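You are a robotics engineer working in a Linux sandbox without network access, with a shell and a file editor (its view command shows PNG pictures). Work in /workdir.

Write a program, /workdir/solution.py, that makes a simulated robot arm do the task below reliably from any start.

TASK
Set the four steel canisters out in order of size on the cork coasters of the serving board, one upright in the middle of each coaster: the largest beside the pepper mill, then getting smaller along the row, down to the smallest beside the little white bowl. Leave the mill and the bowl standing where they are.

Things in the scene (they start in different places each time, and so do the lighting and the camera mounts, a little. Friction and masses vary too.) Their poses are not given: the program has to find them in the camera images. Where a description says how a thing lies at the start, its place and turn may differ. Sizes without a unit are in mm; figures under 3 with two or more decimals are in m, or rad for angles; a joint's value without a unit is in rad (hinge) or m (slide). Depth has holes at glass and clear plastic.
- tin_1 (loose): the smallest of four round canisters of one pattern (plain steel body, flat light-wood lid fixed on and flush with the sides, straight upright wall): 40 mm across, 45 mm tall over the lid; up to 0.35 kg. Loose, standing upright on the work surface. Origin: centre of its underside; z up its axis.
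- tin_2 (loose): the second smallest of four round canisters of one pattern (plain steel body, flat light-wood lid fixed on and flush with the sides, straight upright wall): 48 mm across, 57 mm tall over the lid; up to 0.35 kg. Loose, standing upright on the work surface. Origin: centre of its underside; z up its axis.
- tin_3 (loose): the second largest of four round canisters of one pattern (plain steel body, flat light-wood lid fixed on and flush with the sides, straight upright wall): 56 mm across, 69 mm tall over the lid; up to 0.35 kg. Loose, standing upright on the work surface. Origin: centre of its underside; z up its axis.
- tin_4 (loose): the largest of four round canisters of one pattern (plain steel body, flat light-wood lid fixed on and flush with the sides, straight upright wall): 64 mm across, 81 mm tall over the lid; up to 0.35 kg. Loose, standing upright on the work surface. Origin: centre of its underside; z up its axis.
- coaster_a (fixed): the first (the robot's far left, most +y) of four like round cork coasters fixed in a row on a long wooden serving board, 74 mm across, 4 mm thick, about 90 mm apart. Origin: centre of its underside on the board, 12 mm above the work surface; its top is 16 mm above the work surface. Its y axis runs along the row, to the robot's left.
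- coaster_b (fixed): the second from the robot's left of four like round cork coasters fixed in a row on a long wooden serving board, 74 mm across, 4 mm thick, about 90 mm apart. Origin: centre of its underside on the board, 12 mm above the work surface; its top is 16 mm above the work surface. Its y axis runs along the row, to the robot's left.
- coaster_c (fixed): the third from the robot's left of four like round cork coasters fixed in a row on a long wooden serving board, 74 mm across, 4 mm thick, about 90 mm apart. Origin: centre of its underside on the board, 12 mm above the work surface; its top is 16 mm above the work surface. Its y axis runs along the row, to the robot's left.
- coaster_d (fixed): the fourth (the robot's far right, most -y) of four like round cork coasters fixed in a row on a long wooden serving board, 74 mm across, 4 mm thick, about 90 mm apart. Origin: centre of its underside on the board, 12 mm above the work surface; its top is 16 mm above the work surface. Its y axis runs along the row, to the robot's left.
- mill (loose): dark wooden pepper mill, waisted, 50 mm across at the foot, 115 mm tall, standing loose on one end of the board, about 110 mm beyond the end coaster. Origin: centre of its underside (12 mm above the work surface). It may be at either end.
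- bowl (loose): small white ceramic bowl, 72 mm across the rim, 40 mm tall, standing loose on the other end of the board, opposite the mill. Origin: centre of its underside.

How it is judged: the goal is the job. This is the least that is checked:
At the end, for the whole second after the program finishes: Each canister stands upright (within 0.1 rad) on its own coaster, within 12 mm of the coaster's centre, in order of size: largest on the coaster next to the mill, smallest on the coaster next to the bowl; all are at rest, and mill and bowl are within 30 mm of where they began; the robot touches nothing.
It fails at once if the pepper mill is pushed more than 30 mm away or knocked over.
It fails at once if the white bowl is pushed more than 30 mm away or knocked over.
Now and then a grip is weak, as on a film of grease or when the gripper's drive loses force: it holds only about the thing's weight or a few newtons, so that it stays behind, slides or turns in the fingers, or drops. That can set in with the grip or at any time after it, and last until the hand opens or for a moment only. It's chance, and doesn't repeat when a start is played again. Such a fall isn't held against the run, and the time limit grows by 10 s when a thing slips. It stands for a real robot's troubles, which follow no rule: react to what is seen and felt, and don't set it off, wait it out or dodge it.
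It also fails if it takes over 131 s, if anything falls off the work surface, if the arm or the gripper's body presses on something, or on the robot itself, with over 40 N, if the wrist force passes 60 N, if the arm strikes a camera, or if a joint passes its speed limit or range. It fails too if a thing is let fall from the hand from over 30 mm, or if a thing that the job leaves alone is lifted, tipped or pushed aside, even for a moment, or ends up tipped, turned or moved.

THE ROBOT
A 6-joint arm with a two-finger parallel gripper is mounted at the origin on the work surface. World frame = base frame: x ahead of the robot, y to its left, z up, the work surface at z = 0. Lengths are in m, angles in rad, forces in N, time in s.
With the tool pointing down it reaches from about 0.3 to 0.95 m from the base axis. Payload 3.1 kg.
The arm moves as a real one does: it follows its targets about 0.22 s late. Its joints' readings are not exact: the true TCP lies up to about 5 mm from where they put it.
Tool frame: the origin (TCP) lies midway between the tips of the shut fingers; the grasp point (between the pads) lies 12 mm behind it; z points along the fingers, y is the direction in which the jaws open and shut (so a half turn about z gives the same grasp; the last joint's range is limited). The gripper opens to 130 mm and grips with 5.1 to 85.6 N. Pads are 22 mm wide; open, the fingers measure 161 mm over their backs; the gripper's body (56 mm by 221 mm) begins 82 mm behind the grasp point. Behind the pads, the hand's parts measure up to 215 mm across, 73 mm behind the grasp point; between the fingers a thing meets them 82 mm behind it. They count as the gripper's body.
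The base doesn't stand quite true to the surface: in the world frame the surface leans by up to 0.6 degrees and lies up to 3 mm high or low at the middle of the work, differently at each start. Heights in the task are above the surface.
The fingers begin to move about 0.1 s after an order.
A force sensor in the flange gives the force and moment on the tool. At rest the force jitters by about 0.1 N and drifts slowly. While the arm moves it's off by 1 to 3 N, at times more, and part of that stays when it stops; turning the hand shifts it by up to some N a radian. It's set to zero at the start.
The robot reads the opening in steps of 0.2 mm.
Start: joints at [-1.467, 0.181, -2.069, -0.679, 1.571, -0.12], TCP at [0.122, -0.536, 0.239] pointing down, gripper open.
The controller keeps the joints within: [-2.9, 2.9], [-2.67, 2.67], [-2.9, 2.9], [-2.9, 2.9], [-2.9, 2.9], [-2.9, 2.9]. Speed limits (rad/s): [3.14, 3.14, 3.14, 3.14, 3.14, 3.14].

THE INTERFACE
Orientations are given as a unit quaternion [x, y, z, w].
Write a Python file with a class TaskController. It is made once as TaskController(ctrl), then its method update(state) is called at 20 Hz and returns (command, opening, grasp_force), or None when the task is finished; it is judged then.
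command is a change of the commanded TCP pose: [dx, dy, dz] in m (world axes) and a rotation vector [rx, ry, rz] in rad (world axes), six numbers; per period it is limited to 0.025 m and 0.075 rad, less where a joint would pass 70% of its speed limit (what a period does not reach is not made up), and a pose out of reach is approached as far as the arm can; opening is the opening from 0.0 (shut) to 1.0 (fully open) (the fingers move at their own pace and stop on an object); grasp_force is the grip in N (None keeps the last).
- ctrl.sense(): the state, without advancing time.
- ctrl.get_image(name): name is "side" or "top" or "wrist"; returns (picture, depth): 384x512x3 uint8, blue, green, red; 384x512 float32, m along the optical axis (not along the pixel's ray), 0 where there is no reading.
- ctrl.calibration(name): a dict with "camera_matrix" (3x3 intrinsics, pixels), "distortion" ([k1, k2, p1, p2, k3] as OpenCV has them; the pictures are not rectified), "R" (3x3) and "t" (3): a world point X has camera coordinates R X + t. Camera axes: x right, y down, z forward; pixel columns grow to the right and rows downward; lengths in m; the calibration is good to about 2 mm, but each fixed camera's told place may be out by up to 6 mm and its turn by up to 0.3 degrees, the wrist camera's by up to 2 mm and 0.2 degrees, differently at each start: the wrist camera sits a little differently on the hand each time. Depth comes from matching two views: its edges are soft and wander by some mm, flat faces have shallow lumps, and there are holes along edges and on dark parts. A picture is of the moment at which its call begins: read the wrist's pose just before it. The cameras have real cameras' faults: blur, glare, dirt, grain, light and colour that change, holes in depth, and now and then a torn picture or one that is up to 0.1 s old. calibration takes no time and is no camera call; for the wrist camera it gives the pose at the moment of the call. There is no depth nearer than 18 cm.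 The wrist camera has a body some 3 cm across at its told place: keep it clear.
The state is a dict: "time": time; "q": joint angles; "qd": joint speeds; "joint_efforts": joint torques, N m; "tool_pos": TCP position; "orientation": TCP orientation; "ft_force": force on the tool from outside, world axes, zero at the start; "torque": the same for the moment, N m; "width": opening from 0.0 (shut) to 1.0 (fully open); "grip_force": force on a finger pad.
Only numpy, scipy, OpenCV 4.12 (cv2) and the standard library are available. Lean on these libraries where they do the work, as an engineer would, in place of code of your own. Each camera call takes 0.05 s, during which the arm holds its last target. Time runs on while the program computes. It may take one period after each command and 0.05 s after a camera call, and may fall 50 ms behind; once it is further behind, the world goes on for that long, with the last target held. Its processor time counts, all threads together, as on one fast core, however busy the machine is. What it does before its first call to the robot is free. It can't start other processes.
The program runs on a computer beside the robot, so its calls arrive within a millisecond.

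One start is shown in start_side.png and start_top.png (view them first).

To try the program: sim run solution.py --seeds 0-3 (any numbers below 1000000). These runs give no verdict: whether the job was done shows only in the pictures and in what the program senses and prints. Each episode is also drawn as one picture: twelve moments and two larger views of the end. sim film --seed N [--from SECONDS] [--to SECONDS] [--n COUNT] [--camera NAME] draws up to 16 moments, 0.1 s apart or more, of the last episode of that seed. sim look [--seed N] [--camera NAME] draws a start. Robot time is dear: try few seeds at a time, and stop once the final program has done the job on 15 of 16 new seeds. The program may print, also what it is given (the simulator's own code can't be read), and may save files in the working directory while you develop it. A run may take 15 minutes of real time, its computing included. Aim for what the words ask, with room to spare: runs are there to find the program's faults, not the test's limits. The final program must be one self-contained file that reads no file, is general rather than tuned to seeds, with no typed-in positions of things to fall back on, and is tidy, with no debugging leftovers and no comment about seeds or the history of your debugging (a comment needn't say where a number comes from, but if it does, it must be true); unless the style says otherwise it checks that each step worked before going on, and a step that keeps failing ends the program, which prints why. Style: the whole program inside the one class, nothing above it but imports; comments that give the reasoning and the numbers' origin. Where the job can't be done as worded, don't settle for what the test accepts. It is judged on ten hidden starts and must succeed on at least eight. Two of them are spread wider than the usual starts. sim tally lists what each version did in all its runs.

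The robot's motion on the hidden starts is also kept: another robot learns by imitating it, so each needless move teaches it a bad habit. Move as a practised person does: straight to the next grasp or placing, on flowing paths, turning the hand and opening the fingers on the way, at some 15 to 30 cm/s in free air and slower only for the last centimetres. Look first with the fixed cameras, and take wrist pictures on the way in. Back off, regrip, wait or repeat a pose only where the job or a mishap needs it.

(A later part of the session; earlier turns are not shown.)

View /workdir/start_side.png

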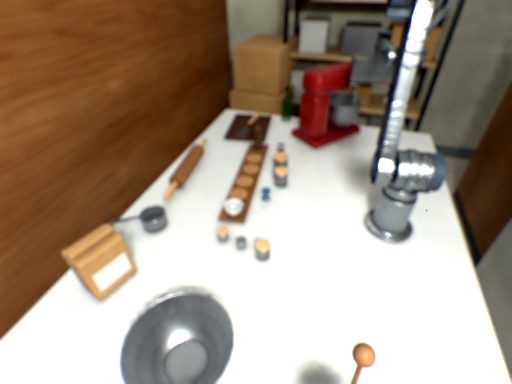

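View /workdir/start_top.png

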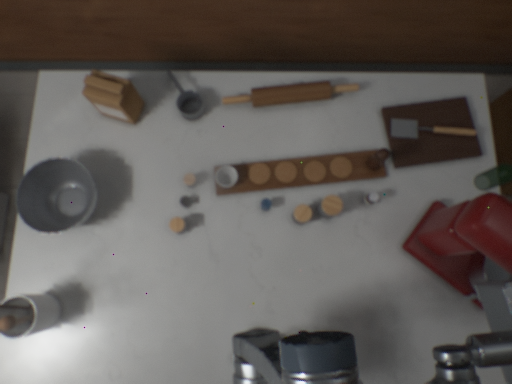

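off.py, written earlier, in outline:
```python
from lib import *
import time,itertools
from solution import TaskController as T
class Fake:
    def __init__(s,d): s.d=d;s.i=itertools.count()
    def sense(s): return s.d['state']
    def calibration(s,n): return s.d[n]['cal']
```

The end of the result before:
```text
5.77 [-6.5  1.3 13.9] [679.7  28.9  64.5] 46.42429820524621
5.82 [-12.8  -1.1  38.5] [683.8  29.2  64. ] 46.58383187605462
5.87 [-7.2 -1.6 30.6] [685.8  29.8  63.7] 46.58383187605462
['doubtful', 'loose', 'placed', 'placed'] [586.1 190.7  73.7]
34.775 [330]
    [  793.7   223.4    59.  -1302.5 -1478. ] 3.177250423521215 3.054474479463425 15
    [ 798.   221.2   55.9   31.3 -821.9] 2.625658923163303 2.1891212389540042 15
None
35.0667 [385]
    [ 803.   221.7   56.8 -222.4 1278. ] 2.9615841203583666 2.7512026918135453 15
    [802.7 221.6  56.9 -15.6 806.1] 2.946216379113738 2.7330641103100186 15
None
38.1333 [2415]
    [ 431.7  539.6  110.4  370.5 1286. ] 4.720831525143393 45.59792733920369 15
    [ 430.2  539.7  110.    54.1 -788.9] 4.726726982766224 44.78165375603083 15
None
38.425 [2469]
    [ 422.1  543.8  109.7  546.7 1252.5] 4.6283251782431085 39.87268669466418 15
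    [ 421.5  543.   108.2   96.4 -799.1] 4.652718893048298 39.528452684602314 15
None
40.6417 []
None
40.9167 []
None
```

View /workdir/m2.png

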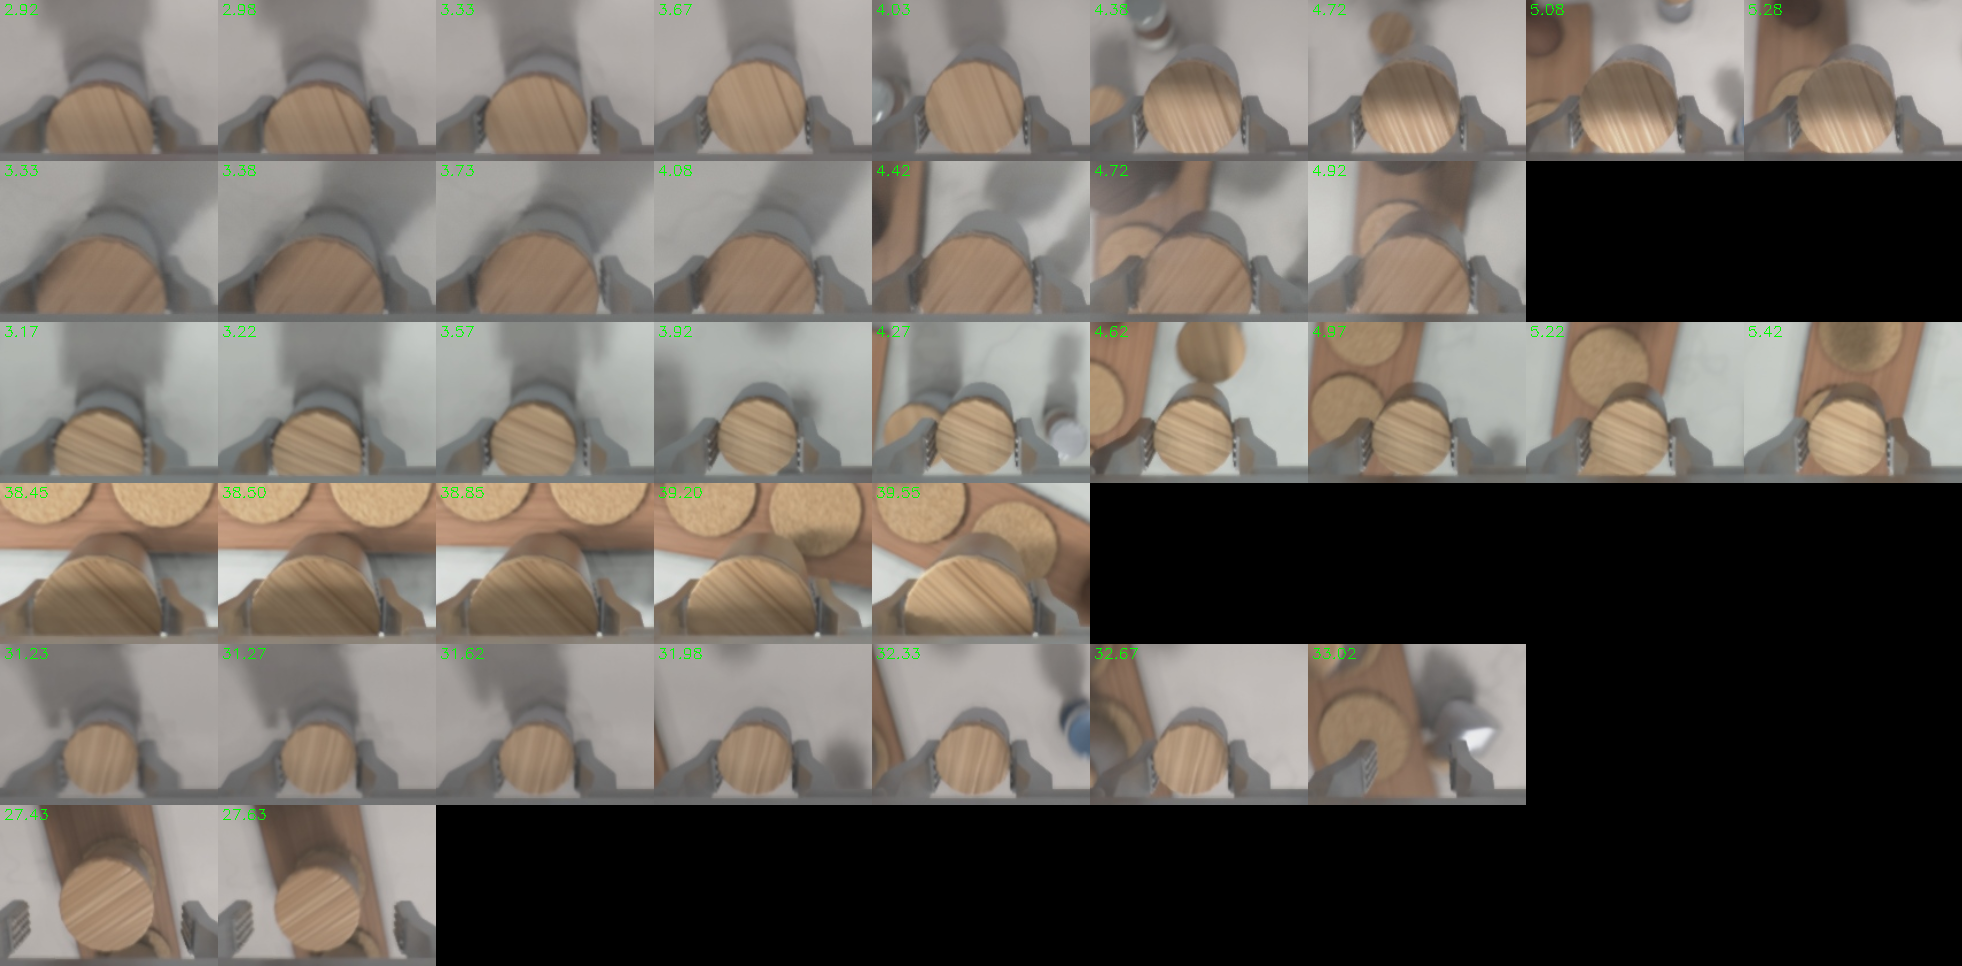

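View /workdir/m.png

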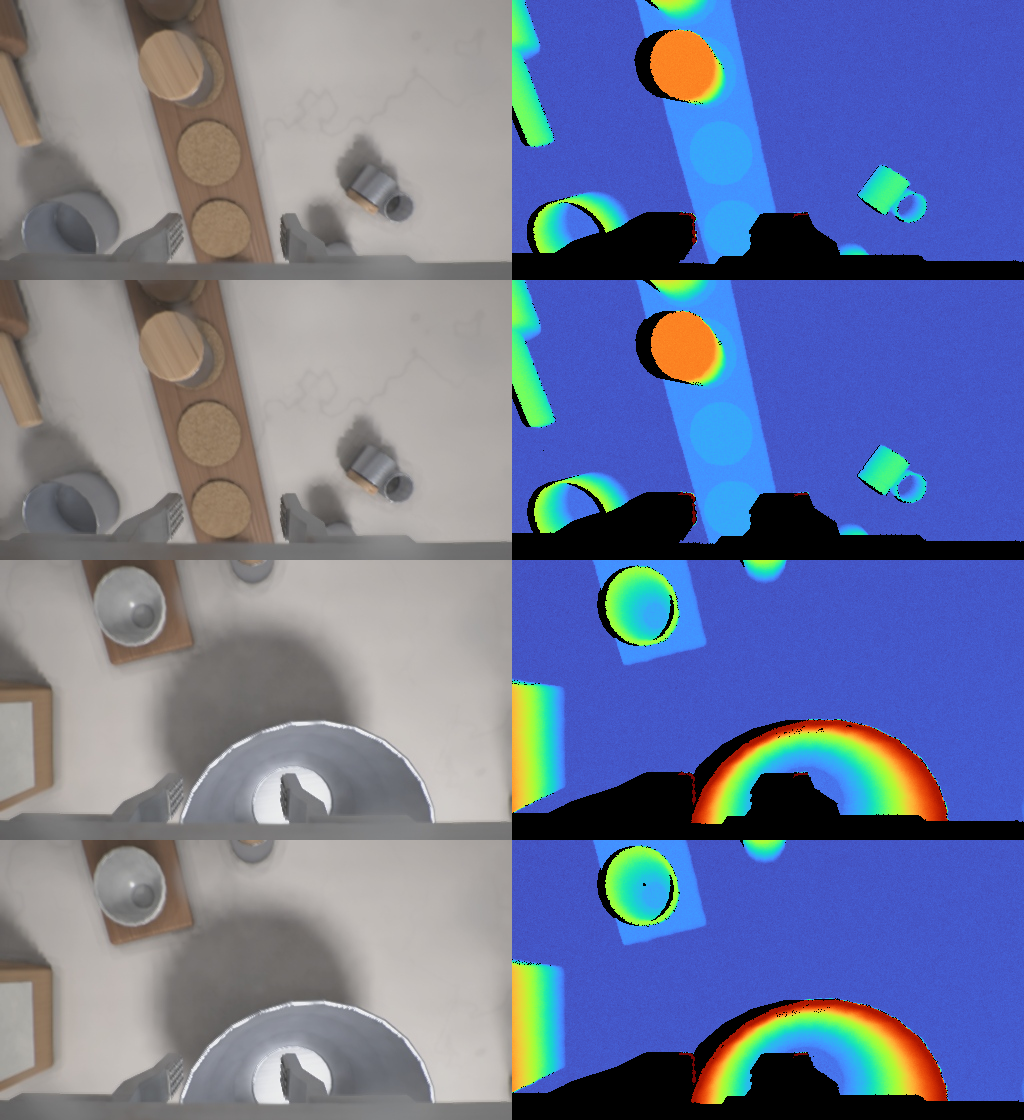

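```bash
cd /workdir; cat > t8.py <<'E'
from off import *
np.set_printoptions(suppress=True,precision=1,linewidth=200)
r=load('data/r1799217015229429.pk');c=T(Fake(D[0]));c.tins=r['tins'];c.sightings=r['S'];c.plane=r['plane'];c.shift=r['shift'];c.heights=r['H']
mr=c.match_ring
def m(*a):
    q=mr(*a);c.last=(q,a[0]);return q
c.match_ring=m
I=[]
for st,v,h in r['P']:
  if 27.3<st['time']<27.7:
    c.last=None;print(c.fit_disc(v,c.lid_of(c.tins[3]),.032,.008),c.last and c.last[0],v.tool[0]*1e3,c.lid_of(c.tins[3])*1e3)
    I.append(np.hstack([v.colour,hm(c.cloud(v)[...,2],v.depth>0)])[:280])
v=[v for st,v,h in r['P'] if st['time']>34.5][0]
P=c.cloud(v);kn=cv2.dilate(c.heights,np.ones((5,5),np.uint8))[c.cells(P-c.shift)]
I.append(np.hstack([hm(kn,v.depth>0),hm(P[...,2]-c.ground(P)-kn,v.depth>0)])[:280])
cv2.imwrite('m.png',np.vstack(I))
# lid tracking variants
def fit(c,view,tin,mode):
    sl,sh=np.arange(-.012,.046,.001),np.arange(-.016,.0161,.001)
    ang=np.radians(np.arange(-150,151,10));pos,tool=view.tool
    lid=np.array([0,0,-.012-.4*tin.height])+np.stack(np.broadcast_arrays(sh[:,None],0,sl[None]),-1)
    sp=np.c_[np.cos(ang),np.sin(ang),0*ang]
    px,_=c.project(view,pos+np.array([lid[:,:,None]+sp*(tin.radius+g) for g in (-.001,.001)])@tool.T)
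    col=cv2.GaussianBlur(view.colour,(5,5),0)
    def samp(img): return cv2.remap(img,px.reshape(-1,len(ang),2).astype(np.float32),None,1).reshape(px.shape[:-1])
    a,b=samp(c.warmth(col));vis=px[1,...,1]<255
    e=np.clip(a-b,-.08,.08)
    if mode>=1:
        a,b=samp(np.log(col[...,2].astype(np.float32)+1));e=e+np.clip(abs(a-b),0,.3)*(.15 if mode==1 else .3)
    s=(e*vis).sum(-1)/np.maximum(vis.sum(-1),20)
    i,j=np.unravel_index(s.argmax(),s.shape);return '%d/%d(%d)'%(sl[j]*1e3,sh[i]*1e3,s[i,j]*1e3)
for f in sorted(glob.glob('data/r*.pk')):
    r=load(f);runs=[];last=None
    for st,v,h in r['P']:
        if h and h!=last: runs.append((h,st['time'],[]))
        if h: runs[-1][2].append(v)
        last=h
    for h,t0,V in runs:
        if abs(V[0].tool[1][2,2])<.95: continue
        for mode in (0,2): print(h,'%.1f'%t0,mode,' '.join(fit(c,v,r['tins'][int(h[-1])-1],mode) for v in V))
E
python3 t8.py
```

View /workdir/m.png

```text
None (array([-0.,  0.]), np.float32(0.6039565), np.float32(1.0)) [635.4   4.3 114.2] [638.1   3.8  99.8]
[0.6 0.  0.1] (array([-0.,  0.]), np.float32(0.8981226), np.float32(0.64127505)) [626.6  -4.5 133.8] [638.1   3.8  99.8]
canister 2 3.2 0 -1/0(57) 0/0(58) -3/4(52) 23/0(52) 16/2(46) 21/1(40) 43/-5(25) 15/2(21) 15/2(18) 0/-13(16)
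canister 2 3.2 2 0/0(104) 0/0(107) -1/3(96) 20/0(93) 20/0(101) 22/0(88) 22/0(77) 21/0(75) 18/0(75) 20/0(74)
canister 1 10.0 0 -4/0(58) -2/0(60) -4/0(60) -2/0(60) 1/1(44) 0/-7(16)
canister 1 10.0 2 -1/-1(108) -2/-1(116) -1/-1(115) -1/-1(115) 0/0(96) -5/-8(40)
canister 1 25.4 0 -3/3(57) -3/3(58) -3/3(57) -3/3(58) -4/3(46)
canister 1 25.4 2 -3/3(114) -3/3(120) -3/3(117) -3/3(119) -3/3(110)
canister 4 29.9 0 -1/1(59) -1/1(59) -1/1(59) -2/1(59) -1/1(58) -2/1(44) 14/-1(13)
canister 4 29.9 2 -1/1(122) -1/1(125) -1/1(124) -1/1(123) -1/1(122) -1/1(108) 2/-1(36)
canister 4 38.5 0 0/0(32) 0/0(33) 0/0(33) 0/0(30) 0/0(35)
canister 4 38.5 2 0/1(60) -1/1(60) -1/1(60) -1/1(68) -1/1(75)
canister 3 43.9 0 -2/0(59) -2/0(58) 0/0(57) 45/-2(47)
canister 3 43.9 2 0/0(98) 0/0(102) 0/0(100) 43/-2(76)
canister 3 50.0 0 2/0(57) 0/1(59) -1/1(60) 0/1(58) -1/1(44) 3/0(42)
canister 3 50.0 2 -2/1(81) -2/1(86) -2/1(86) 0/1(97) -1/1(90) -1/1(90)
canister 3 2.9 0 1/0(53) 1/0(54) 6/2(50) 18/6(50) 21/6(50) 18/6(48) 20/6(45) 17/6(32) 17/6(24) 16/6(27)
canister 3 2.9 2 0/-1(100) 1/-1(102) 5/1(104) 19/5(90) 18/5(95) 17/6(86) 21/6(84) 18/6(69) 18/7(62) 18/5(64)
canister 4 17.9 0 1/0(62) 1/0(63) 1/0(61) 1/0(63) 11/0(61) 19/-16(6)
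canister 4 17.9 2 0/0(110) 0/0(111) 2/-1(110) 1/0(109) 11/0(105) 28/-16(16)
canister 4 25.0 0 0/1(65) 0/1(65) 0/1(65) 0/1(51) 2/0(46)
canister 4 25.0 2 0/0(112) 1/0(112) 1/0(110) 3/0(103) 3/0(105)
canister 1 31.2 0 1/7(51) -2/8(54) -1/8(53) -2/8(54) -1/8(56) -2/8(51) 1/-2(22)
canister 1 31.2 2 0/6(94) -1/6(98) -1/6(95) -1/6(97) -1/6(99) -1/6(96) 3/-2(49)
canister 4 3.3 0 7/-1(48) 5/-1(50) 11/0(52) 18/-2(53) 19/-2(54) 18/-2(38) 20/-3(38)
canister 4 3.3 2 4/0(84) 6/-1(88) 11/0(89) 21/-3(91) 21/-3(94) 23/-4(84) 26/-5(81)
canister 2 7.8 0 6/0(51) 6/0(52) 6/0(51) 6/0(55) 14/0(34) -1/0(16)
canister 2 7.8 2 5/-1(103) 5/-1(106) 5/-1(105) 5/-1(111) 15/-2(84) -9/16(38)
canister 1 25.6 0 6/2(57) 6/2(62) 4/3(64) 6/2(64) 6/2(61) 6/2(47)
canister 1 25.6 2 8/2(99) 7/2(110) 7/2(110) 8/2(106) 8/2(105) 7/2(97)
canister 3 31.6 0 9/0(58) 6/1(60) 6/1(59) 33/4(34)
canister 3 31.6 2 6/1(115) 6/1(119) 6/1(115) 29/4(54)
canister 3 36.5 0 4/1(58) 4/1(60) 4/1(59) 7/0(54) 7/0(59)
canister 3 36.5 2 8/0(118) 8/0(122) 8/0(119) 8/0(115) 8/0(121)
```

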